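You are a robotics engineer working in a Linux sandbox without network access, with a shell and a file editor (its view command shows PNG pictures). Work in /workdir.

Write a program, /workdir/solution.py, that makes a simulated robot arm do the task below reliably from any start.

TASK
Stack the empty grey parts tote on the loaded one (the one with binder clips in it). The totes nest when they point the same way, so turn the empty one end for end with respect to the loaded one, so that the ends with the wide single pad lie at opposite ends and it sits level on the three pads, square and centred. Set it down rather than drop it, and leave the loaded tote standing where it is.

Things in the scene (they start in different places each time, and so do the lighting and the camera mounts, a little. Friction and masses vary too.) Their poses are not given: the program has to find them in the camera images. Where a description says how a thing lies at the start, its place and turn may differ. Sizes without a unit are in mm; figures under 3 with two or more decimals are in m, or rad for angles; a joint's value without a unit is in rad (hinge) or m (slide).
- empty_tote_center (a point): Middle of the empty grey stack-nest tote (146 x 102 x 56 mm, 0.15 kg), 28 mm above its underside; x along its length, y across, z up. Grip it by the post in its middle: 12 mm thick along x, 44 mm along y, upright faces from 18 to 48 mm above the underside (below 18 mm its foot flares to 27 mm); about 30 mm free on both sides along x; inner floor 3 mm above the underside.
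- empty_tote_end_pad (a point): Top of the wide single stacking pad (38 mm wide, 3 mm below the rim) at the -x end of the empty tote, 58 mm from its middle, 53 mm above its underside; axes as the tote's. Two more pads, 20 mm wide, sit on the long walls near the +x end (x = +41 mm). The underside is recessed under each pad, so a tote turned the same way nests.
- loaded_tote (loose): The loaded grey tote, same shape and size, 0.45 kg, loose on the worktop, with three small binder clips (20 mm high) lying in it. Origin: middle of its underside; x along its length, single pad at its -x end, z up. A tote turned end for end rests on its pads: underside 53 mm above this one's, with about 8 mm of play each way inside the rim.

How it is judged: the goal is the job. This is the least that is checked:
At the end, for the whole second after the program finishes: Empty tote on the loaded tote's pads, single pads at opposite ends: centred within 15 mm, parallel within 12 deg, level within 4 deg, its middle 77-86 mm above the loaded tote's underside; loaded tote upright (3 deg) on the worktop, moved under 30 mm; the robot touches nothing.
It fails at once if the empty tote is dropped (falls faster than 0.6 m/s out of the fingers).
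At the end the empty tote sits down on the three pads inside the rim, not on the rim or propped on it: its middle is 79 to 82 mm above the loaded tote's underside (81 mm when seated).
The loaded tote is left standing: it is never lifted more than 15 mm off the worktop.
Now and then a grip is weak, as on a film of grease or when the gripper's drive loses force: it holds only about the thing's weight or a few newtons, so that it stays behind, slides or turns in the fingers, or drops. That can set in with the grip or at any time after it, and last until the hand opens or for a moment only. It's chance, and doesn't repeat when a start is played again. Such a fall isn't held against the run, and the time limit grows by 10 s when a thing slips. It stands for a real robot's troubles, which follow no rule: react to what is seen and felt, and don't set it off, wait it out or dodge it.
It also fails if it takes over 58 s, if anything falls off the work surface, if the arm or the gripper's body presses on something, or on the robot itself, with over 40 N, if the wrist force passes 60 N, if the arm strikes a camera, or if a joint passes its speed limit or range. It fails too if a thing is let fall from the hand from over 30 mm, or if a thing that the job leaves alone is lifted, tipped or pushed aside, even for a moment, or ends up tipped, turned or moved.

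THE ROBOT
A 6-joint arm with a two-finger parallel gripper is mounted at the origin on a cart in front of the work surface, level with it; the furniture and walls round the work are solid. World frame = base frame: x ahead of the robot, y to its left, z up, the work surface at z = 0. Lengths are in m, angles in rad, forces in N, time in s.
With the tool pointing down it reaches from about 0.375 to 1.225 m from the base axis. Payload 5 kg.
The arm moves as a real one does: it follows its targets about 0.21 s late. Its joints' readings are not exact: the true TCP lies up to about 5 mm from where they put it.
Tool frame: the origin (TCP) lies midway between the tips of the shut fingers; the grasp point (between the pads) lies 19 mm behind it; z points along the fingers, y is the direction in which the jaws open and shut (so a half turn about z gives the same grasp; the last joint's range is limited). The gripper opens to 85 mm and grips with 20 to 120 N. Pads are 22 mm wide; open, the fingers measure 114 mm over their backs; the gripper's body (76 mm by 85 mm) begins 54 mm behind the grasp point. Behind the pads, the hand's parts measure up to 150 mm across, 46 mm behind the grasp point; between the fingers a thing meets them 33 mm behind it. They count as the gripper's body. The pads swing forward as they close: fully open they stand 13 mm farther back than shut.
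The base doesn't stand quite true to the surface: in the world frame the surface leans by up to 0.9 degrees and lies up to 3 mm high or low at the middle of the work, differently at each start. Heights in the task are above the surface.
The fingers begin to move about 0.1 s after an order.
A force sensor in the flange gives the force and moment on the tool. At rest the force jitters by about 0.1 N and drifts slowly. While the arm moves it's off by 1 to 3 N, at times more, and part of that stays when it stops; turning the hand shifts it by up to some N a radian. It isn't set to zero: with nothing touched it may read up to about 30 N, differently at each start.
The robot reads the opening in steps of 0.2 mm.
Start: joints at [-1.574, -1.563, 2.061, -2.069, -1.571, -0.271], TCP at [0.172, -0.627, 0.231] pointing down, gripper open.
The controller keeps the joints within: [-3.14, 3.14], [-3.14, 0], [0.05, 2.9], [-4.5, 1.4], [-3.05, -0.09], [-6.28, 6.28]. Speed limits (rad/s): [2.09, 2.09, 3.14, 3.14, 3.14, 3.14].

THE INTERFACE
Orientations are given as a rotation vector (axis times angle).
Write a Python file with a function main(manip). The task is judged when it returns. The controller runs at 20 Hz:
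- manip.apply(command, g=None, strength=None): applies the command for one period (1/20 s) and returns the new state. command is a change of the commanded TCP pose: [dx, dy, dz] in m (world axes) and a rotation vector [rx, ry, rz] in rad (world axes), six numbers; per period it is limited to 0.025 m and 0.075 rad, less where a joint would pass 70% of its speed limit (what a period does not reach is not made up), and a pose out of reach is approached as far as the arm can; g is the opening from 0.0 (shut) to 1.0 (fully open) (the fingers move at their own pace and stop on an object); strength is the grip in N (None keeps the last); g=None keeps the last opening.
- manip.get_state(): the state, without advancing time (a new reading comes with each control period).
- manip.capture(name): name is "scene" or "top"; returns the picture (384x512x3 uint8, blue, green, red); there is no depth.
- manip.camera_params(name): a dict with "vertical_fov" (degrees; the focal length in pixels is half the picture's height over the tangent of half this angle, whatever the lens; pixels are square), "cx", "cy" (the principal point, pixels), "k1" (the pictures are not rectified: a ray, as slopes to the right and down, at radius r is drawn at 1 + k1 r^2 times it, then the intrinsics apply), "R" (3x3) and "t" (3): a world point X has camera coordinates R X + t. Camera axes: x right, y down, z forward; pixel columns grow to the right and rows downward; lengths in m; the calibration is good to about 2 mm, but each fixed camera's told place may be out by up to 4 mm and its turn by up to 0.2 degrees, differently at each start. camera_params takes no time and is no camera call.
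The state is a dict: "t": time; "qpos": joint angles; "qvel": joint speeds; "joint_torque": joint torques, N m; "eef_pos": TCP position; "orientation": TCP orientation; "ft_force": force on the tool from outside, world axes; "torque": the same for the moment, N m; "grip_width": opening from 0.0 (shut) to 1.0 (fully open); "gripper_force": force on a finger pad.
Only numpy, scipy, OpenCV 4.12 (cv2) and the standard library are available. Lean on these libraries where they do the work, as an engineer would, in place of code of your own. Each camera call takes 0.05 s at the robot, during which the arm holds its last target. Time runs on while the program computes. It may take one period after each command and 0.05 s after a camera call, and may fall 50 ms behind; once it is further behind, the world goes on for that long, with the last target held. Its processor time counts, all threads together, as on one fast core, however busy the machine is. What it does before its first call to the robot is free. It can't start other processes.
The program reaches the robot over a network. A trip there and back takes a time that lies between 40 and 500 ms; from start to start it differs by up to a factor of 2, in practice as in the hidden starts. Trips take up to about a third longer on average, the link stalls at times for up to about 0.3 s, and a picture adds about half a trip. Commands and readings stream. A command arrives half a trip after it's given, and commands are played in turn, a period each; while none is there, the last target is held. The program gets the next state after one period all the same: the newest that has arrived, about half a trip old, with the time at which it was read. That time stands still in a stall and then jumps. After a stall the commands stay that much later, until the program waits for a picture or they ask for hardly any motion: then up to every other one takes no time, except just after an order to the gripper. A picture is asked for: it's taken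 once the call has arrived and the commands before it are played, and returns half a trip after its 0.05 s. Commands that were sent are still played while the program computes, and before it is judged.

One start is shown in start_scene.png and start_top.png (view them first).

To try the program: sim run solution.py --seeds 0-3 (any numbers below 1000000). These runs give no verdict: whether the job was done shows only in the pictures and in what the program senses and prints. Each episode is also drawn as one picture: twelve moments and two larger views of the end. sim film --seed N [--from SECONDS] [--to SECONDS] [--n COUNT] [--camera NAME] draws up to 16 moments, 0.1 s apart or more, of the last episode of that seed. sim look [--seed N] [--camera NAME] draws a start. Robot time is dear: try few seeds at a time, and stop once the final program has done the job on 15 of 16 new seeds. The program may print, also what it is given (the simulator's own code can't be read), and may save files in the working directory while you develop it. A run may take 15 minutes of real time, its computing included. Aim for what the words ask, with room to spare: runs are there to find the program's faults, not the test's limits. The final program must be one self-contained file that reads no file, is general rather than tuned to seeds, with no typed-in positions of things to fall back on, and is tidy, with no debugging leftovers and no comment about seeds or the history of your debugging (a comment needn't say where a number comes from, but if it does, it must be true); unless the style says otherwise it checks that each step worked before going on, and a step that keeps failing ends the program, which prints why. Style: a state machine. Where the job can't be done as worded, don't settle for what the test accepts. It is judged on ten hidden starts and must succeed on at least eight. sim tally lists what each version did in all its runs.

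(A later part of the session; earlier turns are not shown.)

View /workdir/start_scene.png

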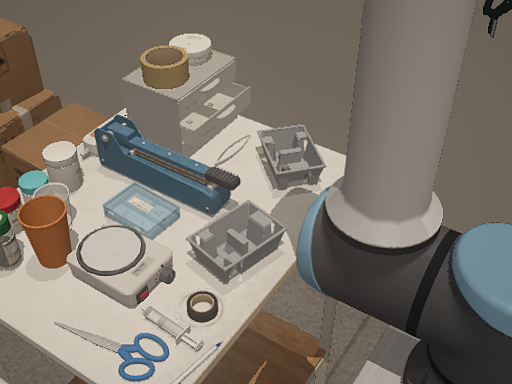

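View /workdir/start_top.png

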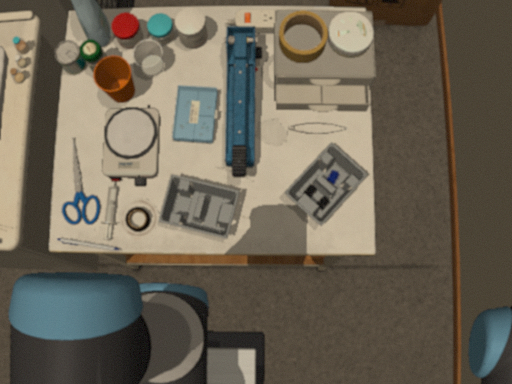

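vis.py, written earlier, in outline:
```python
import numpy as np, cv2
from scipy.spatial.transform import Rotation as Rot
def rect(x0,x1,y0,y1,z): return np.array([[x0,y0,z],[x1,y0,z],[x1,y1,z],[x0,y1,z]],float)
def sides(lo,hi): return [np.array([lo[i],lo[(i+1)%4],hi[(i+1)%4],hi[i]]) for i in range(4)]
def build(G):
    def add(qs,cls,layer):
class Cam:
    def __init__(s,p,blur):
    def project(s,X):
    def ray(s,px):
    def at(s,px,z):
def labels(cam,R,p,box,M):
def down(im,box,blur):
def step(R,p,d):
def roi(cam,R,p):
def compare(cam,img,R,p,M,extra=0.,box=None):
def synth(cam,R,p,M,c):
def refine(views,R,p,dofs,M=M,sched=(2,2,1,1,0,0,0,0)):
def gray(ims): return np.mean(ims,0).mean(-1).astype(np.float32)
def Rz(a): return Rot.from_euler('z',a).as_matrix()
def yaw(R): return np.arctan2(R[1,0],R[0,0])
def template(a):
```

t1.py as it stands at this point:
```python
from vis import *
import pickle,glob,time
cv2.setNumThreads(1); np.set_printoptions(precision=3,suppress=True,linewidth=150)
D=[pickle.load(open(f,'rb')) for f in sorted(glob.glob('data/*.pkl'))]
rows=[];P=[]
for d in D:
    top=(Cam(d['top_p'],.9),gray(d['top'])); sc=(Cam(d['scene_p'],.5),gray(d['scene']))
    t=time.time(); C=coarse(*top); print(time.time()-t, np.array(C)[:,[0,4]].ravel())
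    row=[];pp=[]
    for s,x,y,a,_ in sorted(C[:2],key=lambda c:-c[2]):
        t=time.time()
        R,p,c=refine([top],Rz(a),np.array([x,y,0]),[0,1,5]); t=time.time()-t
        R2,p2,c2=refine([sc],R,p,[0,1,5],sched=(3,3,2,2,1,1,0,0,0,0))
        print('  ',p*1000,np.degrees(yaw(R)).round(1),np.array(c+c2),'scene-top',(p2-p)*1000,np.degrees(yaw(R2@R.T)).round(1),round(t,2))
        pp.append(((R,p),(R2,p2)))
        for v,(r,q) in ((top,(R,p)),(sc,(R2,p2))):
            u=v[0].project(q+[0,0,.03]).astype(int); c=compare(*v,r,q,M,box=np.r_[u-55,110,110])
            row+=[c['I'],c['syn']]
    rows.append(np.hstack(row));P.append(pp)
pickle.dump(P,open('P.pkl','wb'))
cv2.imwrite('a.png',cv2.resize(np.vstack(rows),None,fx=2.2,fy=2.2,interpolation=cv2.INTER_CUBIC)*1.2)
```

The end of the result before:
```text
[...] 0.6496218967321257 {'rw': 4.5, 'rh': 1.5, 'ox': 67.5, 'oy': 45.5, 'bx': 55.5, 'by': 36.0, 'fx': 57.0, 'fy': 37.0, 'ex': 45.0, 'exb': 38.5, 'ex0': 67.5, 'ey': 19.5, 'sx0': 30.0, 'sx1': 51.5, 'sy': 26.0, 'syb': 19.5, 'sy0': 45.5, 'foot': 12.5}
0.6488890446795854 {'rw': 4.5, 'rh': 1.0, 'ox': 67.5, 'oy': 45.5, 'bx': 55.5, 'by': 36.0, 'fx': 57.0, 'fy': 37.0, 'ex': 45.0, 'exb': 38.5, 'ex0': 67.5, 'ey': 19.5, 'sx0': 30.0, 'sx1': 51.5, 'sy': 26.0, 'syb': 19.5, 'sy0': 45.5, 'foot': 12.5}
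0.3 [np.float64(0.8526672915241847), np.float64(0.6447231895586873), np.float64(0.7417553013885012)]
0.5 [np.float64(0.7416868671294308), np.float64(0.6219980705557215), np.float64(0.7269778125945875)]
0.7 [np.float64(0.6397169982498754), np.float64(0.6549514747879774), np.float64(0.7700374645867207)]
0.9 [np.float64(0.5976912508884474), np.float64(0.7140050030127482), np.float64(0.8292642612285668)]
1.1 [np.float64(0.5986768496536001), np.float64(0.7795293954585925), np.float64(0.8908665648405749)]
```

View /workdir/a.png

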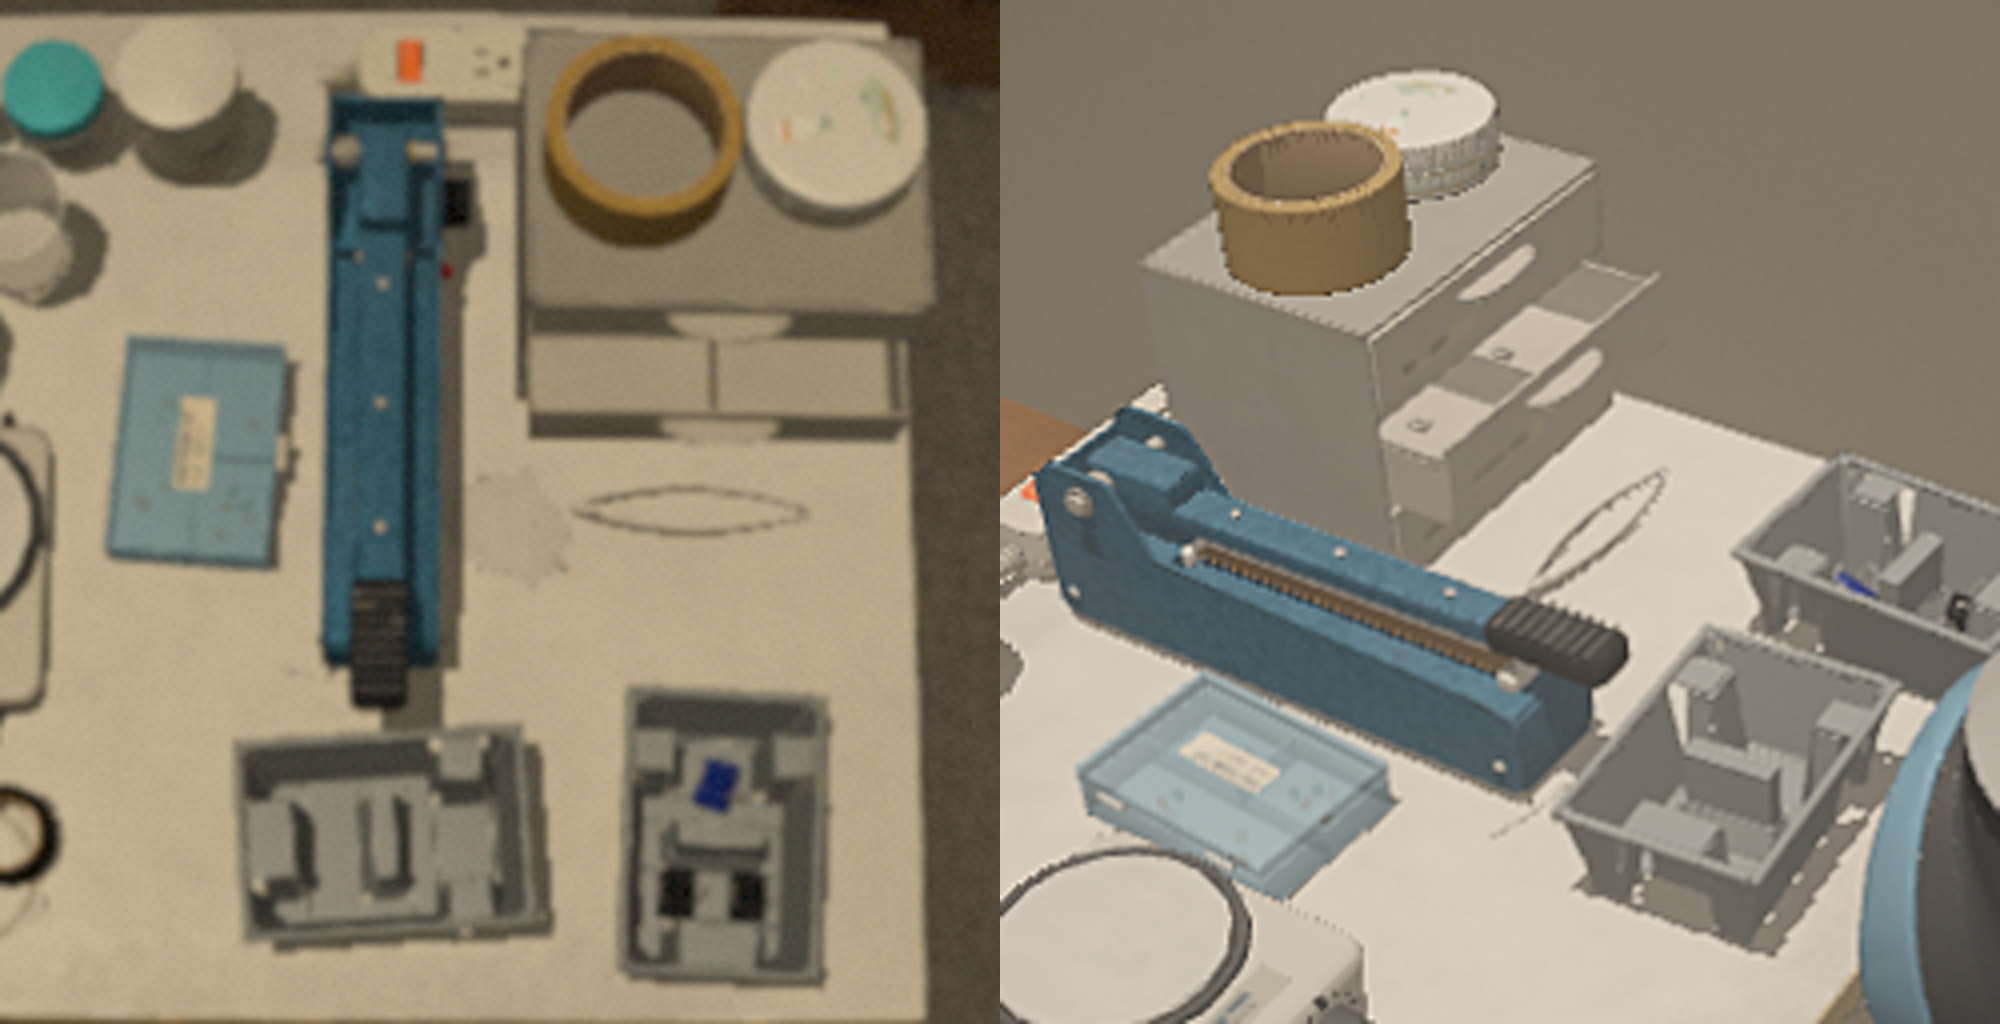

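```bash
cd /workdir; python3 - <<'E'
import re
s=open('vis.py').read()
s=re.sub(r"G=dict\(.*\)","G=dict(rw=4.5,rh=2.,ox=67.5,oy=45.5,bx=58.,by=37.,fx=57.,fy=36.,ex=45.,exb=38.5,ex0=67.5,ey=19.,sx0=30.5,sx1=51.5,sy=26.,syb=19.5,sy0=45.5,foot=13.)",s,1)
open('vis.py','w').write(s)
E
OMP_NUM_THREADS=1 python3 t1.py 2>/dev/null| grep scene; cat > t3.py <<'E'
from vis import *
import pickle,glob
np.set_printoptions(precision=3,suppress=True)
D=[pickle.load(open(f,'rb')) for f in sorted(glob.glob('data/*.pkl'))]
P=pickle.load(open('P.pkl','rb'))
d=D[2];a=Cam(d['top_p'],1);b=Cam(d['scene_p'],1)
def tri(u,v):
    u=(np.array(u)+.5)/4-.5+[150,0]; v=(np.array(v)-[1000,0]+.5)/4-.5+[70,30]
    ra,rb=a.ray(u),b.ray(v); s=np.linalg.lstsq(np.c_[ra,-rb],b.o-a.o,rcond=None)[0]; return a.o+s[0]*ra,b.o+s[1]*rb
for n,u,v in [('rimcorner',(237,742),(1556,812)),('screw',(380,526),(1450,592)),('handle tipL',(355,697),(1598,655)),('handle tipR',(404,697),(1625,630)),('base',(327,655),(1518,718)),('cab',(528,305),(1368,340)),('drawer',(530,412),(1447,458))]: print(n,*tri(u,v))
# handle tip (top view) against the rim, per start
for d,pp in zip(D,P):
    a=Cam(d['top_p'],1); g=gray(d['top']); 
    xs=np.arange(.46,.56,.001); 
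    prof=[cv2.getRectSubPix(g,(3,1),tuple(a.project(np.array([x,-.126,.09])))).mean() for x in xs]
    R,p=pp[0][0]
    c=(rect(-73,73,-51,51,56)/1000)@R.T+p
    e=np.vstack([np.linspace(c[i],c[(i+1)%4],100) for i in range(4)]); e=e[abs(e[:,1]+.126)<.014]
    print('rim max x under handle',e[:,0].max() if len(e) else None, ''.join(str(min(9,int(v/20))) for v in prof))
E
python3 t3.py
```

```text
   [465.182 -24.199   0.   ] 127.0 [1.109 0.763] scene-top [-7.079  6.444  0.   ] -0.3 0.07
   [ 461.277 -246.707    0.   ] 7.4 [1.197 0.781] scene-top [-8.005 10.208  0.   ] -0.2 0.06
   [ 442.683 -134.247    0.   ] -68.3 [0.577 0.717] scene-top [1.471 5.198 0.   ] -0.2 0.07
   [ 456.862 -323.967    0.   ] 17.2 [1.264 0.736] scene-top [1.268 5.622 0.   ] -0.6 0.07
   [ 439.854 -128.092    0.   ] -86.1 [0.538 0.406] scene-top [-7.702 -2.093  0.   ] -0.2 0.06
   [ 439.898 -297.763    0.   ] -3.0 [1.057 0.602] scene-top [-8.808 -0.03   0.   ] 0.4 0.06
   [ 442.036 -127.718    0.   ] 83.5 [0.515 0.585] scene-top [ 3.458 -0.456  0.   ] -0.0 0.07
   [ 481.955 -315.061    0.   ] -18.2 [1.168 0.642] scene-top [3.06  1.458 0.   ] 0.6 0.06
   [ 426.254 -118.962    0.   ] -99.7 [0.549 0.572] scene-top [ 6.347 -4.146  0.   ] 0.4 0.06
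   [ 441.573 -301.937    0.   ] 168.6 [1.149 0.623] scene-top [ 7.993 -5.351  0.   ] 0.8 0.06
   [432.308 -86.621  -0.   ] 72.7 [0.541 0.762] scene-top [ 5.602 -0.26   0.   ] 0.0 0.06
   [ 455.585 -296.568    0.   ] 95.1 [1.238 0.879] scene-top [5.593 1.616 0.   ] 0.0 0.05
   [ 445.545 -100.21     0.   ] 102.9 [0.673 0.718] scene-top [-4.669  0.261  0.   ] -0.3 0.06
   [ 470.563 -255.025    0.   ] -165.2 [1.347 1.054] scene-top [-5.569  2.978 -0.   ] -0.6 0.05
   [421.937 -52.041   0.   ] -95.4 [0.555 0.495] scene-top [ 4.989 -2.128  0.   ] 0.1 0.05
   [ 469.64  -316.436    0.   ] 19.2 [1.115 0.585] scene-top [ 3.793 -1.127  0.   ] 0.4 0.06
rimcorner [ 0.485 -0.054  0.054] [ 0.477 -0.058  0.052]
screw [ 0.589 -0.126  0.086] [ 0.582 -0.13   0.084]
handle tipL [ 0.5   -0.115  0.093] [ 0.492 -0.119  0.091]
handle tipR [ 0.501 -0.139  0.09 ] [ 0.494 -0.142  0.088]
base [ 0.53  -0.099  0.054] [ 0.527 -0.101  0.053]
cab [ 0.681 -0.198  0.154] [ 0.676 -0.202  0.152]
drawer [ 0.646 -0.201  0.096] [ 0.638 -0.205  0.093]
rim max x under handle 0.4691306064652695 44444444445555566788899999999988765321111222222222222222222222222222222222222222222222222222222221223
rim max x under handle 0.49961528215078493 65443332222222222233344554433211111112221111222222222222222222222222222222222222222222222111112233444
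rim max x under handle 0.49168173846350427 54433223333333333334555666677776654321111112222221122211112222222222222222222222222122222222222221122
rim max x under handle 0.49512421697675535 65554332222222222222222234444432111111222221122221222222222222222222222222222222222222222222222233344
rim max x under handle 0.47913189327774625 22233455666666666666666666544321111122322222222222222222222332222333322222222222332222333222233444555
rim max x under handle 0.47771454373242783 33456667778888888887776655554332111112222222222222222222222222222222222222222222222222223322222234444
rim max x under handle 0.5069756842628583 66666666665543322222222222221111100011111222211222221111122222222222222222222222211112222222222112233
rim max x under handle 0.4673190167127601 66666666555566666666665555555555433222222222322223332222233332233333333333222222222233333223333222233
<stdin>:3: DeprecationWarning: 'count' is passed as positional argument
```

```bash
cd /workdir; mkdir -p log; cat > rec.py <<'E'
import pickle,os,numpy as np,time
class Rec:
    def __init__(s,m): s.m=m; s.S=[]; s.I=[]; s.C=[]; s.notes=[]
    def apply(s,c,g=None,strength=None):
        r=s.m.apply(c,g,strength); s.S.append(r); s.C.append((np.array(c),g,strength)); return r
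    def get_state(s): return s.m.get_state()
    def camera_params(s,n): return s.m.camera_params(n)
    def capture(s,n):
        i=s.m.capture(n); s.I.append((n,i,s.m.get_state())); return i
    def save(s):
        f='log/%d.pkl'%len(os.listdir('log')); print('LOG',f)
        pickle.dump(dict(S=s.S,I=s.I,C=s.C,notes=s.notes,P={n:s.m.camera_params(n) for n in('top','scene')}),open(f,'wb'))
E
cat vis.py rec.py > e1.py; cat >> e1.py <<'E'
cv2.setNumThreads(1)
def main(m0):
    m=Rec(m0)
    try: run(m)
    finally: m.save()
def run(m):
    np.set_printoptions(precision=4,suppress=True)
    top=(Cam(m.camera_params('top'),1.),gray([m.capture('top')])); sc=(Cam(m.camera_params('scene'),.5),gray([m.capture('scene')]))
    T=[]
    for s,x,y,a,_ in sorted(coarse(*top)[:2],key=lambda c:-c[2]):
        R,p,c=refine([top],Rz(a),np.array([x,y,0]),[0,1,5]); R2,p2,c2=refine([sc],R,p,[0,1,5],sched=(3,3,2,2,1,1,0,0,0,0))
        T.append(((p+p2)/2,yaw(R),p,p2)); print(T[-1])
    s=m.get_state(); cur=[s['eef_pos'].copy(),yaw(Rot.from_rotvec(s['orientation']).as_matrix())]
    def go(p,a,v=.25,w=1.1,g=None):
        d=np.array(p)-cur[0]; da=a-cur[1]; n=int(max(np.linalg.norm(d)/v,abs(da)/w,.3)*20*1.5)+1
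        u=np.diff((1-np.cos(np.linspace(0,np.pi,n+1)))/2)
        for k in u: m.apply(np.r_[d*k,0,0,da*k],g)
        cur[:]=np.array(p),a
    def wait(n,g=None,st=None):
        for _ in range(n): s=m.apply(np.zeros(6),g,st)
        return s
    def snap(l):
        s=wait(10); m.capture('top'); m.capture('scene'); print(l,s['t'],s['eef_pos']-cur[0],s['ft_force'],s['grip_width'],s['gripper_force'])
    wr=lambda a,P:(a+P/2)%P-P/2
    e,l=T; a=cur[1]+wr(e[1]+np.pi/2-cur[1],np.pi)
    go(e[0]+[0,0,.13],a,.3,g=.46); go(e[0]+[0,0,.075],a); snap('above')
    go(e[0]+[0,0,.026],a,.08); snap('down'); wait(12,0,40); snap('grip')
    go(e[0]+[0,0,.032],a,.03); go(e[0]+[-.025,0,.032],a,.05); go(e[0]+[-.025,0,.101],a,.1); snap('up')
    go(l[0]+[0,0,.101],a,.15); a+=wr(l[1]+np.pi-e[1],2*np.pi); go(l[0]+[0,0,.101],a); snap('over')
    go(l[0]+[0,0,.088],a,.05); f0=wait(12)['ft_force']
    for i in range(70):
        s=m.apply([0,0,-.00025,0,0,0]); cur[0][2]-=.00025
        if s['ft_force'][2]-f0[2]>3: break
    snap('touch'); wait(12,.46); go(cur[0]+[0,0,.08],a,.1); go([.25,-.55,.22],a,.3); snap('end')
E
sim run e1.py --seeds 0,6
```

```text
seed 0: ran (28.71 s, 0.96 s of it while the program computed)
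  peaks (forces smoothed over 0.04 s; joint_speed as a share of its limit): {'wrist_N': 30.18, 'joint_speed': 0.35}
  printed:
    (array([ 0.436 , -0.1291,  0.    ]), np.float64(-1.5040404316865241), array([ 0.4398, -0.1281,  0.    ]), array([ 0.4322, -0.1302,  0.    ]))
    (array([ 0.4355, -0.2978,  0.    ]), np.float64(-0.051482060107907505), array([ 0.4399, -0.2978,  0.    ]), array([ 0.4311, -0.2978,  0.    ]))
    above 5.3417 [-0.     0.     0.001] [ -6.857    2.2365 -13.5755] 0.46103044496487117 0.0
    down 7.35 [-0.      0.      0.0003] [ -6.2863   2.5526 -13.3407] 0.46103044496487117 0.0
    grip 9.0083 [ 0.0001 -0.0001  0.0001] [ -6.5679   2.6628 -11.3949] 0.13107728337236535 41.242700815200806
    up 12.45 [-0.      0.     -0.0005] [ -7.4148   2.5868 -14.7643] 0.13107728337236535 40.72601795196533
    over 17.6167 [-0.0001  0.0001 -0.0001] [  6.6404   6.3925 -15.8906] 0.13107728337236535 40.65847456455231
    touch 22.1667 [ 0.0007 -0.0009  0.0012] [ 2.5492 13.4293 15.1555] 0.13107728337236535 45.038548707962036
    end 26.625 [ 0.0005  0.0006 -0.0002] [  6.9785   6.5599 -13.7621] 0.46103044496487117 0.0
    LOG log/0.pkl
seed 6: ran (29.78 s, 0.82 s of it while the program computed)
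  peaks (forces smoothed over 0.04 s; joint_speed as a share of its limit): {'wrist_N': 16.39, 'joint_speed': 0.34}
  printed:
    (array([ 0.4244, -0.0531,  0.    ]), np.float64(-1.665657481358755), array([ 0.4219, -0.0521,  0.    ]), array([ 0.4269, -0.0542,  0.    ]))
    (array([ 0.4716, -0.317 , -0.    ]), np.float64(0.3342729235130565), array([ 0.4697, -0.3164, -0.    ]), array([ 0.4734, -0.3176, -0.    ]))
    above 5.7167 [-0.0001  0.      0.0032] [-10.5453   9.8908   1.4457] 0.46103044496487117 0.0
    down 8.0333 [-0.      0.      0.0008] [-10.8876   9.4495   1.3589] 0.46103044496487117 0.0
    grip 9.9667 [ 0.0001 -0.      0.    ] [-10.5641   9.1976   2.1764] 0.13785714285714284 15.195587575435638
    up 13.65 [ 0.     0.    -0.001] [-10.646    8.6181  -0.0344] 0.12881733021077282 45.37370324134827
    over 19.3333 [-0.0001  0.0001 -0.0001] [-4.2486 11.6799  0.2359] 0.12881733021077282 45.51728367805481
    touch 22.7083 [ 0.0005 -0.0008  0.001 ] [-6.7728 11.2889 16.0381] 0.12881733021077282 47.88134694099426
    end 27.5333 [ 0.0013  0.0013 -0.0003] [-4.4973 11.3261  1.0183] 0.46103044496487117 0.0
    LOG log/1.pkl
seed 0 drawn, picture: /workdir/pics/film_10_0.png
seed 6 drawn, picture: /workdir/pics/film_10_6.png
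2 run
```

```bash
cd /workdir; cat > v4.py <<'E'
import pickle,cv2,numpy as np,sys
np.set_printoptions(precision=3,suppress=True,linewidth=150)
rows=[]
for k in (0,1):
    L=pickle.load(open(f'log/{k}.pkl','rb'))
    for n,b in (('top',(130,90,260,200)),('scene',(140,60,260,200))):
        ims=[i for m,i,s in L['I'] if m==n]
        rows.append(np.hstack([ims[j][b[1]+(20 if n=='scene' else 0):][:b[3],b[0]:b[0]+b[2]] for j in (1,3,4,5,7)]))
    S=L['S']; i=int(np.argmax([s['ft_force'][2] for s in S]))
    j=[k for k,c in enumerate(L['C']) if c[0][2]==-.00025][-1]
    for s,c in list(zip(S,L['C']))[j-12:j+14]: print(round(s['t'],2),c[0][2],s['eef_pos']*1000,s['ft_force'],s['torque'])
    j=[k for k,c in enumerate(L['C']) if c[1]==0][0]
    print([(round(s['grip_width']*85,1),round(s['gripper_force'])) for s in S[j:j+30]])
cv2.imwrite('a.png',cv2.resize(np.vstack(rows),None,fx=1.5,fy=1.5,interpolation=cv2.INTER_CUBIC))
E
python3 v4.py
```

View /workdir/a.png

View /workdir/pics/film_10_0.png

```text
21.07 -0.00025 [ 435.428 -297.734   80.743] [  7.329   7.144 -14.432] [ 0.29  -0.123  0.096]
21.12 -0.00025 [ 435.428 -297.734   80.491] [  7.188   7.495 -14.663] [ 0.289 -0.115  0.088]
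21.17 -0.00025 [ 435.429 -297.739   80.244] [  7.238   7.323 -14.225] [ 0.291 -0.12   0.089]
21.22 -0.00025 [ 435.428 -297.733   79.991] [  7.658   7.141 -13.927] [ 0.29  -0.122  0.087]
21.27 -0.00025 [ 435.427 -297.733   79.741] [  7.383   7.436 -14.085] [ 0.289 -0.126  0.096]
21.32 -0.00025 [ 435.431 -297.734   79.493] [  6.884   7.918 -14.66 ] [ 0.305 -0.107  0.093]
21.37 -0.00025 [ 435.427 -297.732   79.24 ] [  7.019   7.597 -13.888] [ 0.3   -0.12   0.099]
21.41 -0.00025 [ 435.427 -297.737   79.033] [  6.973   7.989 -13.691] [ 0.304 -0.125  0.092]
21.46 -0.00025 [ 435.429 -297.733   78.786] [  7.094   8.084 -14.54 ] [ 0.308 -0.114  0.1  ]
21.52 -0.00025 [ 435.424 -297.733   78.488] [  7.162   7.672 -14.207] [ 0.312 -0.123  0.098]
21.57 -0.00025 [ 435.424 -297.729   78.239] [  7.456   8.01  -14.391] [ 0.321 -0.073  0.089]
21.62 -0.00025 [ 435.431 -297.753   78.01 ] [  7.027   7.796 -13.614] [0.351 0.023 0.091]
21.67 -0.00025 [ 435.467 -297.797   77.808] [  7.135   8.348 -10.827] [0.578 0.097 0.096]
21.71 0.0 [ 435.529 -297.867   77.691] [ 6.252  9.086 -7.661] [0.92  0.34  0.098]
21.77 0.0 [ 435.62  -297.985   77.554] [ 5.967 10.453 -2.11 ] [1.294 0.623 0.093]
21.82 0.0 [ 435.732 -298.13    77.482] [ 5.29  10.906  1.861] [1.533 0.856 0.091]
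21.87 0.0 [ 435.844 -298.294   77.415] [ 4.427 11.241  6.407] [1.734 1.103 0.087]
21.92 0.0 [ 435.958 -298.457   77.365] [ 4.237 10.904  6.238] [1.679 0.978 0.08 ]
21.97 0.0 [ 436.059 -298.562   77.301] [ 4.169 11.762  9.896] [1.844 1.053 0.079]
22.02 0.0 [ 436.122 -298.635   77.269] [ 3.602 12.51  12.221] [2.09  1.276 0.074]
22.07 0.0 [ 436.153 -298.677   77.246] [ 3.35  13.006 14.047] [2.244 1.409 0.079]
22.12 0.0 [ 436.181 -298.714   77.243] [ 2.963 13.175 14.608] [2.337 1.484 0.072]
22.17 0.0 [ 436.193 -298.733   77.234] [ 2.549 13.429 15.156] [2.395 1.55  0.071]
22.77 0.0 [ 436.214 -298.758   77.225] [ 2.464 13.728 15.673] [2.485 1.624 0.067]
22.82 0.0 [ 436.216 -298.762   77.222] [ 2.438 14.312 15.631] [2.492 1.624 0.071]
22.88 0.0 [ 436.215 -298.756   77.224] [ 2.2   13.997 16.017] [2.485 1.625 0.067]
[(39.2, 0), (39.2, 0), (39.2, 0), (39.2, 0), (39.2, 0), (34.4, 0), (27.1, 0), (19.6, 0), (12.1, 1), (11.1, 41), (11.1, 41), (11.1, 41), (11.1, 41), (11.1, 41), (11.1, 41), (11.1, 41), (11.1, 41), (11.1, 41), (11.1, 41), (11.1, 41), (11.1, 41), (11.1, 41), (11.1, 41), (11.1, 41), (11.1, 41), (11.1, 41), (11.1, 41), (11.1, 41), (11.1, 41), (11.1, 41)]
21.61 -0.00025 [ 471.507 -316.93    87.906] [-4.382 10.398  0.319] [ 0.328  0.198 -0.308]
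21.65 -0.00025 [ 471.514 -316.93    87.854] [-4.52  10.628  0.199] [ 0.33   0.198 -0.314]
21.71 -0.00025 [ 471.514 -316.933   87.716] [-4.395 10.739  0.453] [ 0.332  0.203 -0.302]
21.76 -0.00025 [ 471.509 -316.932   87.545] [-4.52  10.495  0.679] [ 0.329  0.204 -0.301]
21.8 -0.00025 [ 471.507 -316.927   87.378] [-4.459 10.719  0.325] [ 0.331  0.196 -0.302]
21.85 -0.00025 [ 471.509 -316.933   87.175] [-4.315 10.859  0.395] [ 0.328  0.184 -0.314]
21.9 -0.00025 [ 471.505 -316.922   86.94 ] [-4.643 11.114  0.448] [ 0.331  0.2   -0.314]
21.96 -0.00025 [ 471.505 -316.93    86.669] [-4.682 11.317 -0.024] [ 0.33  0.2  -0.32]
22.0 -0.00025 [ 471.507 -316.922   86.462] [-4.659 11.125 -0.174] [ 0.337  0.182 -0.322]
22.06 -0.00025 [ 471.502 -316.922   86.176] [-4.638 11.133  0.033] [ 0.341  0.195 -0.323]
22.11 -0.00025 [ 471.503 -316.919   85.93 ] [-5.036 11.571  0.11 ] [ 0.371  0.2   -0.325]
22.15 -0.00025 [ 471.521 -316.932   85.741] [-4.767 11.023  1.382] [ 0.434  0.157 -0.325]
22.2 -0.00025 [ 471.557 -316.97    85.54 ] [-5.132 12.039  3.752] [ 0.627  0.321 -0.325]
22.26 0.0 [ 471.617 -317.045   85.348] [-5.281 12.131  6.131] [ 0.801  0.477 -0.322]
22.31 0.0 [ 471.681 -317.118   85.201] [-6.029 12.763  8.405] [ 0.974  0.605 -0.322]
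22.35 0.0 [ 471.737 -317.185   85.086] [-6.319 12.812 10.578] [ 1.119  0.723 -0.323]
22.41 0.0 [ 471.811 -317.284   84.921] [-6.623 13.071 13.117] [ 1.323  0.933 -0.309]
22.46 0.0 [ 471.87  -317.367   84.787] [-7.538 13.523 15.616] [ 1.474  1.148 -0.306]
22.5 0.0 [ 471.938 -317.45    84.683] [-7.604 13.205 17.372] [ 1.537  1.192 -0.294]
22.56 0.0 [ 471.999 -317.572   84.509] [-7.257 12.025 16.079] [ 1.056  1.012 -0.281]
22.6 0.0 [ 472.043 -317.644   84.426] [-7.864 12.324 17.726] [ 1.195  1.15  -0.279]
22.66 0.0 [ 472.072 -317.714   84.33 ] [-6.927 10.931 14.321] [ 0.633  0.847 -0.278]
22.71 0.0 [ 472.09  -317.755   84.262] [-6.773 11.289 16.038] [ 0.729  0.924 -0.274]
23.57 0.0 [ 472.132 -317.831   84.196] [-7.268 11.365 17.258] [ 0.853  1.064 -0.274]
23.63 0.0 [ 472.128 -317.826   84.191] [-7.344 11.659 17.201] [ 0.855  1.074 -0.267]
23.68 0.0 [ 472.13  -317.825   84.192] [-7.475 11.173 17.387] [ 0.851  1.066 -0.274]
[(39.2, 0), (39.2, 0), (39.2, 0), (39.2, 0), (39.2, 0), (39.2, 0), (39.2, 0), (32.1, 0), (25.9, 0), (17.1, 0), (11.1, 42), (11.1, 42), (11.1, 42), (11.1, 42), (11.1, 42), (11.5, 20), (11.7, 17), (11.7, 15), (11.7, 15), (11.7, 15), (11.7, 15), (11.7, 15), (11.7, 15), (11.7, 15), (11.7, 15), (11.7, 15), (11.7, 15), (11.7, 15), (11.7, 15), (11.7, 15)]
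```

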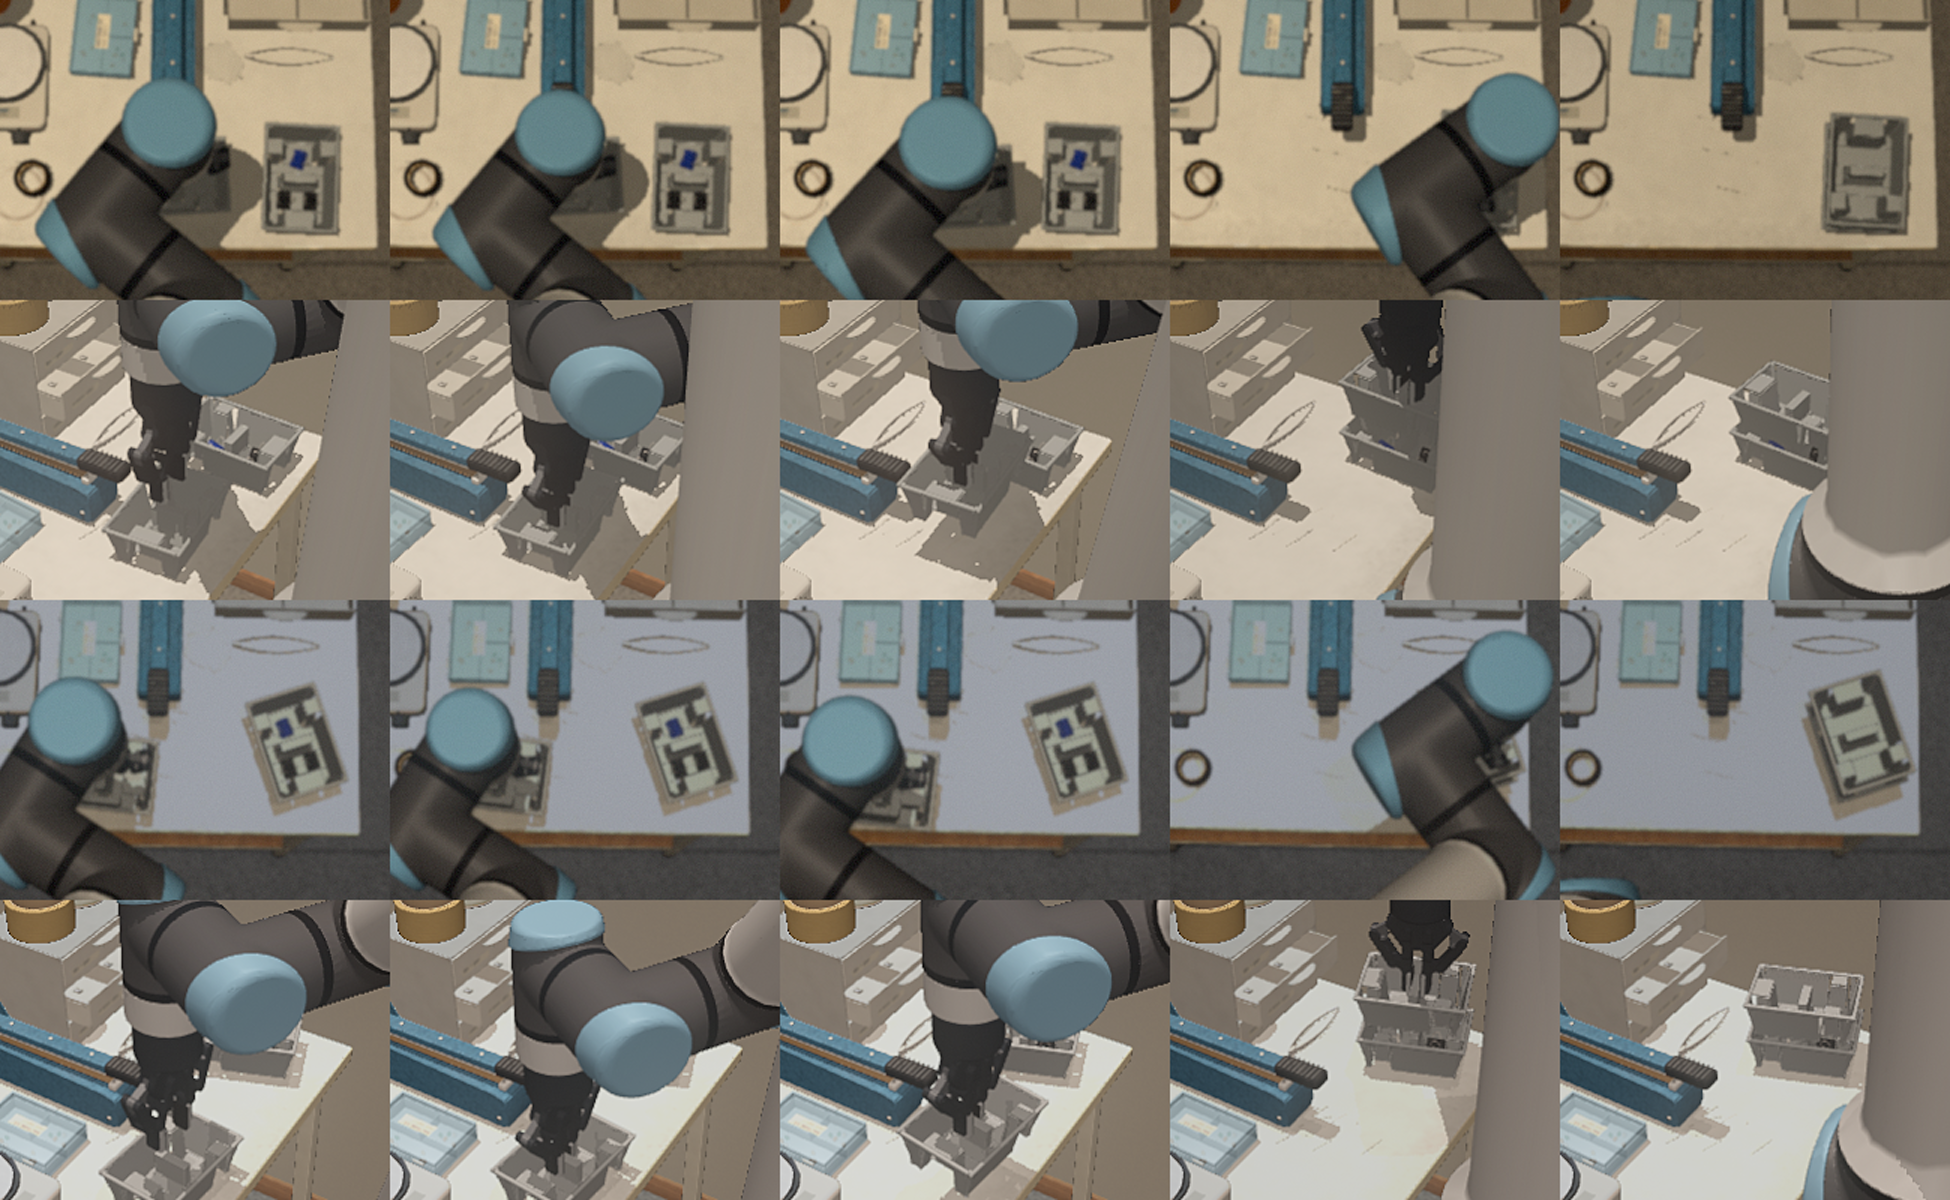

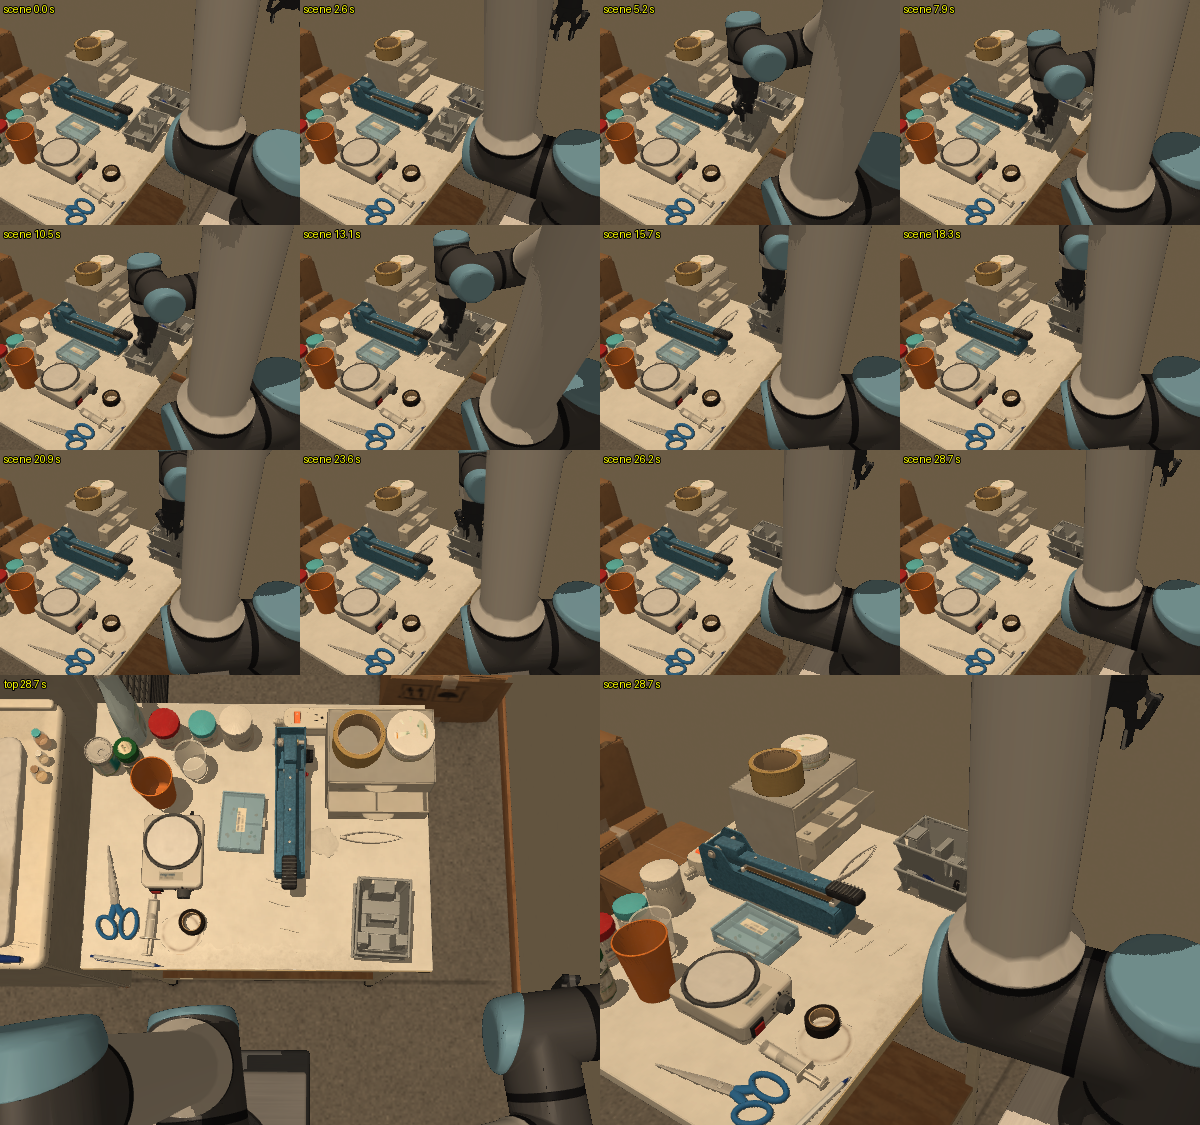

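```bash
cd /workdir; cat > t4.py <<'E'
from vis import *
import pickle
np.set_printoptions(precision=1,suppress=True,linewidth=150)
rows=[]
for k in (0,1):
    L=pickle.load(open(f'log/{k}.pkl','rb'))
    ct,cs=Cam(L['P']['top'],1.),Cam(L['P']['scene'],.5)
    TI=[gray([i]) for m,i,s in L['I'] if m=='top']; SI=[gray([i]) for m,i,s in L['I'] if m=='scene']; ST=[s for m,i,s in L['I'] if m=='scene']
    T=[]
    for s,x,y,a,_ in sorted(coarse(ct,TI[0])[:2],key=lambda c:-c[2]):
        R,p,c=refine([(ct,TI[0])],Rz(a),np.array([x,y,0]),[0,1,5]); R2,p2,c2=refine([(cs,SI[0])],R,p,[0,1,5],sched=(3,3,2,2,1,1,0,0,0,0)); T.append((R,p,R2,p2))
    R0=Rot.from_rotvec(ST[2]['orientation']).as_matrix(); p0=ST[2]['eef_pos']; row=[]
    for j in (1,2,3,4,5,6):
        Rj=Rot.from_rotvec(ST[max(j,2)]['orientation']).as_matrix()@R0.T; R=Rj@T[0][2]; p=T[0][3]+ST[max(j,2)]['eef_pos']-p0
        R2,p2,c=refine([(cs,SI[j])],R,p,[0,1,5]); R3,p3,c3=refine([(cs,SI[j])],R2,p2,[0,1,2,3,4,5],sched=(1,1,0,0,0,0))
        print(j,(p2-p)*1000,np.degrees(yaw(R2@R.T)).round(1),np.array(c)*10,'6dof',(p3-p)*1000,Rot.from_matrix(R3@R.T).as_rotvec(degrees=True))
        u=cs.project(p+[0,0,.03]).astype(int); c=compare(cs,SI[j],R2,p2,M,box=np.r_[u-55,110,110]); row.append(np.vstack([c['I'],c['syn']]))
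    rows.append(np.hstack(row))
    for cam,im,R,p in ((ct,TI[-1],*T[1][:2]),(cs,SI[-1],*T[1][2:])):
        R2,p2,c=refine([(cam,im)],R@Rz(np.pi),p+[0,0,.053],[0,1,5]); print('final',R.T@(p2-p)*1000,np.degrees(yaw(R2@R.T)),c)
    print([(round(s['t'],1),round(s['grip_width']*85,1),round(s['gripper_force']),round(s['ft_force'][2],1)) for s in L['S'] if 8<s['t']<14][::2])
cv2.imwrite('a.png',cv2.resize(np.vstack(rows),None,fx=3,fy=3,interpolation=cv2.INTER_CUBIC)*1.2)
E
python3 t4.py 2>/dev/null| sed 's/np.float64//g'
```

View /workdir/a.png

```text
1 [-4.1  3.2  0. ] 0.7 [11.2] 6dof [-1.7 -1.  -4.1] [-2.  -0.1 -0.1]
2 [1.5 2.8 0. ] 2.4 [17.2] 6dof [1.9 5.9 2.4] [-0.1 -1.   4.7]
3 [-0.1 -0.5 -0. ] -0.4 [15.8] 6dof [-0.1 -3.6 -2.6] [-1.2  1.1 -1.7]
4 [0.4 0.8 0. ] -0.4 [16.4] 6dof [ 4.7 -9.7 -9.7] [-3.9  2.5 -1.7]
5 [ 2.  -4.5  0. ] 5.5 [12.6] 6dof [  6.8 -12.8  -5.4] [-0.6 -0.1  6.4]
6 [ 3.5 -4.6  0. ] 3.8 [12.9] 6dof [  6.9 -11.2  -4.6] [0.1 0.9 4.2]
final [ 1.1 -2.9 53. ] 179.85945283162485 [(0.48975520635777037)]
final [ 1.  -2.9 53. ] 179.63800482643845 [(0.5119687910352113)]
[(8.0, 39.2, 0, (-13.5)), (8.1, 39.2, 0, (-13.8)), (8.2, 34.4, 0, (-13.6)), (8.3, 19.6, 0, (-13.6)), (8.4, 11.1, 41, (-11.3)), (8.5, 11.1, 41, (-11.5)), (8.6, 11.1, 41, (-11.2)), (8.7, 11.1, 41, (-11.4)), (8.8, 11.1, 41, (-11.2)), (8.9, 11.1, 41, (-11.2)), (9.0, 11.1, 41, (-11.4)), (9.7, 11.1, 41, (-11.2)), (9.8, 11.1, 41, (-11.5)), (9.9, 11.1, 41, (-13.1)), (10.0, 11.1, 41, (-14.9)), (10.1, 11.1, 41, (-14.4)), (10.2, 11.1, 41, (-14.5)), (10.3, 11.1, 41, (-14.6)), (10.4, 11.1, 41, (-14.7)), (10.5, 11.1, 41, (-14.6)), (10.6, 11.1, 41, (-14.4)), (10.7, 11.1, 41, (-14.2)), (10.8, 11.1, 41, (-14.6)), (10.9, 11.1, 41, (-14.8)), (11.0, 11.1, 41, (-15.8)), (11.1, 11.1, 41, (-15.3)), (11.2, 11.1, 41, (-15.7)), (11.3, 11.1, 41, (-15.5)), (11.4, 11.1, 41, (-15.5)), (11.5, 11.1, 41, (-16.4)), (11.6, 11.1, 41, (-14.8)), (11.7, 11.1, 41, (-15.1)), (11.8, 11.1, 41, (-15.0)), (11.9, 11.1, 41, (-15.1)), (12.0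, 11.1, 41, (-15.1)), (12.1, 11.1, 41, (-14.8)), (12.2, 11.1, 41, (-14.6)), (12.3, 11.1, 41, (-15.1)), (12.4, 11.1, 41, (-14.7)), (13.1, 11.1, 41, (-14.9)), (13.2, 11.1, 41, (-14.7)), (13.3, 11.1, 41, (-14.9)), (13.4, 11.1, 41, (-14.8)), (13.5, 11.1, 41, (-14.8)), (13.6, 11.1, 41, (-14.9)), (13.7, 11.1, 41, (-14.9)), (13.8, 11.1, 41, (-14.6)), (13.9, 11.1, 41, (-14.3)), (14.0, 11.1, 41, (-13.7))]
1 [-0.4  0.2  0. ] -0.0 [12.1] 6dof [ 0.5 -2.8 -3. ] [-0.6  0.7 -0.3]
2 [-1.2 -0.1  0. ] -1.1 [17.9] 6dof [ 1.7 -5.  -5.2] [-0.5 -0.3 -1.4]
3 [-0.8 -1.7  0. ] -0.3 [17.5] 6dof [ 1.3 -5.9 -5. ] [-0.2  0.3 -0.2]
4 [-2.3  0.8  0. ] -1.2 [19.3] 6dof [ 2.3 -6.6 -7.7] [-1.3 -2.9 -1.9]
5 [1.1 4.4 0. ] -7.1 [15.8] 6dof [ 2.1  0.6 -1.7] [-3.6 -0.  -7.5]
6 [ 0.3  4.  -0. ] -2.7 [15.6] 6dof [-0.2  4.5  2. ] [-3.1 -1.  -1.4]
final [ 3.3 -2.9 53. ] -179.9319356542404 [(0.49734752339096416)]
final [ 3.8 -3.4 53. ] 179.7872703426367 [(0.5082533530034093)]
[(8.0, 39.2, 0, (1.4)), (9.0, 39.2, 0, (1.8)), (9.1, 39.2, 0, (1.5)), (9.2, 39.2, 0, (1.6)), (9.3, 32.1, 0, (1.6)), (9.4, 17.1, 0, (1.7)), (9.5, 11.1, 42, (3.6)), (9.6, 11.1, 42, (3.5)), (9.7, 11.5, 20, (1.6)), (9.8, 11.7, 15, (1.8)), (9.9, 11.7, 15, (2.0)), (10.0, 11.7, 15, (2.2)), (10.9, 11.7, 15, (2.1)), (11.0, 11.7, 15, (2.3)), (11.1, 11.7, 15, (2.0)), (11.2, 11.7, 15, (0.9)), (11.3, 11.7, 15, (0.6)), (11.4, 11.7, 15, (0.5)), (11.5, 11.7, 14, (0.1)), (11.6, 11.7, 14, (-0.1)), (11.7, 11.7, 14, (0.3)), (11.8, 11.7, 13, (0.5)), (11.9, 11.7, 14, (0.2)), (12.0, 11.7, 15, (0.2)), (12.1, 11.7, 15, (-0.0)), (12.2, 11.7, 15, (0.3)), (12.3, 11.7, 15, (0.8)), (12.4, 11.7, 15, (1.6)), (12.5, 11.5, 15, (0.7)), (12.6, 11.5, 15, (0.4)), (12.7, 10.9, 45, (-0.8)), (12.8, 10.9, 45, (-0.7)), (12.9, 10.9, 45, (-0.6)), (13.0, 10.9, 45, (-0.5)), (13.1, 10.9, 45, (-0.1)), (13.2, 10.9, 45, (-0.6)), (13.3, 10.9, 45, (-0.7)), (13.4, 10.9, 45, (-0.7)), (13.5, 10.9, 45, (0.0)), (13.6, 10.9, 45, (0.0))]
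```

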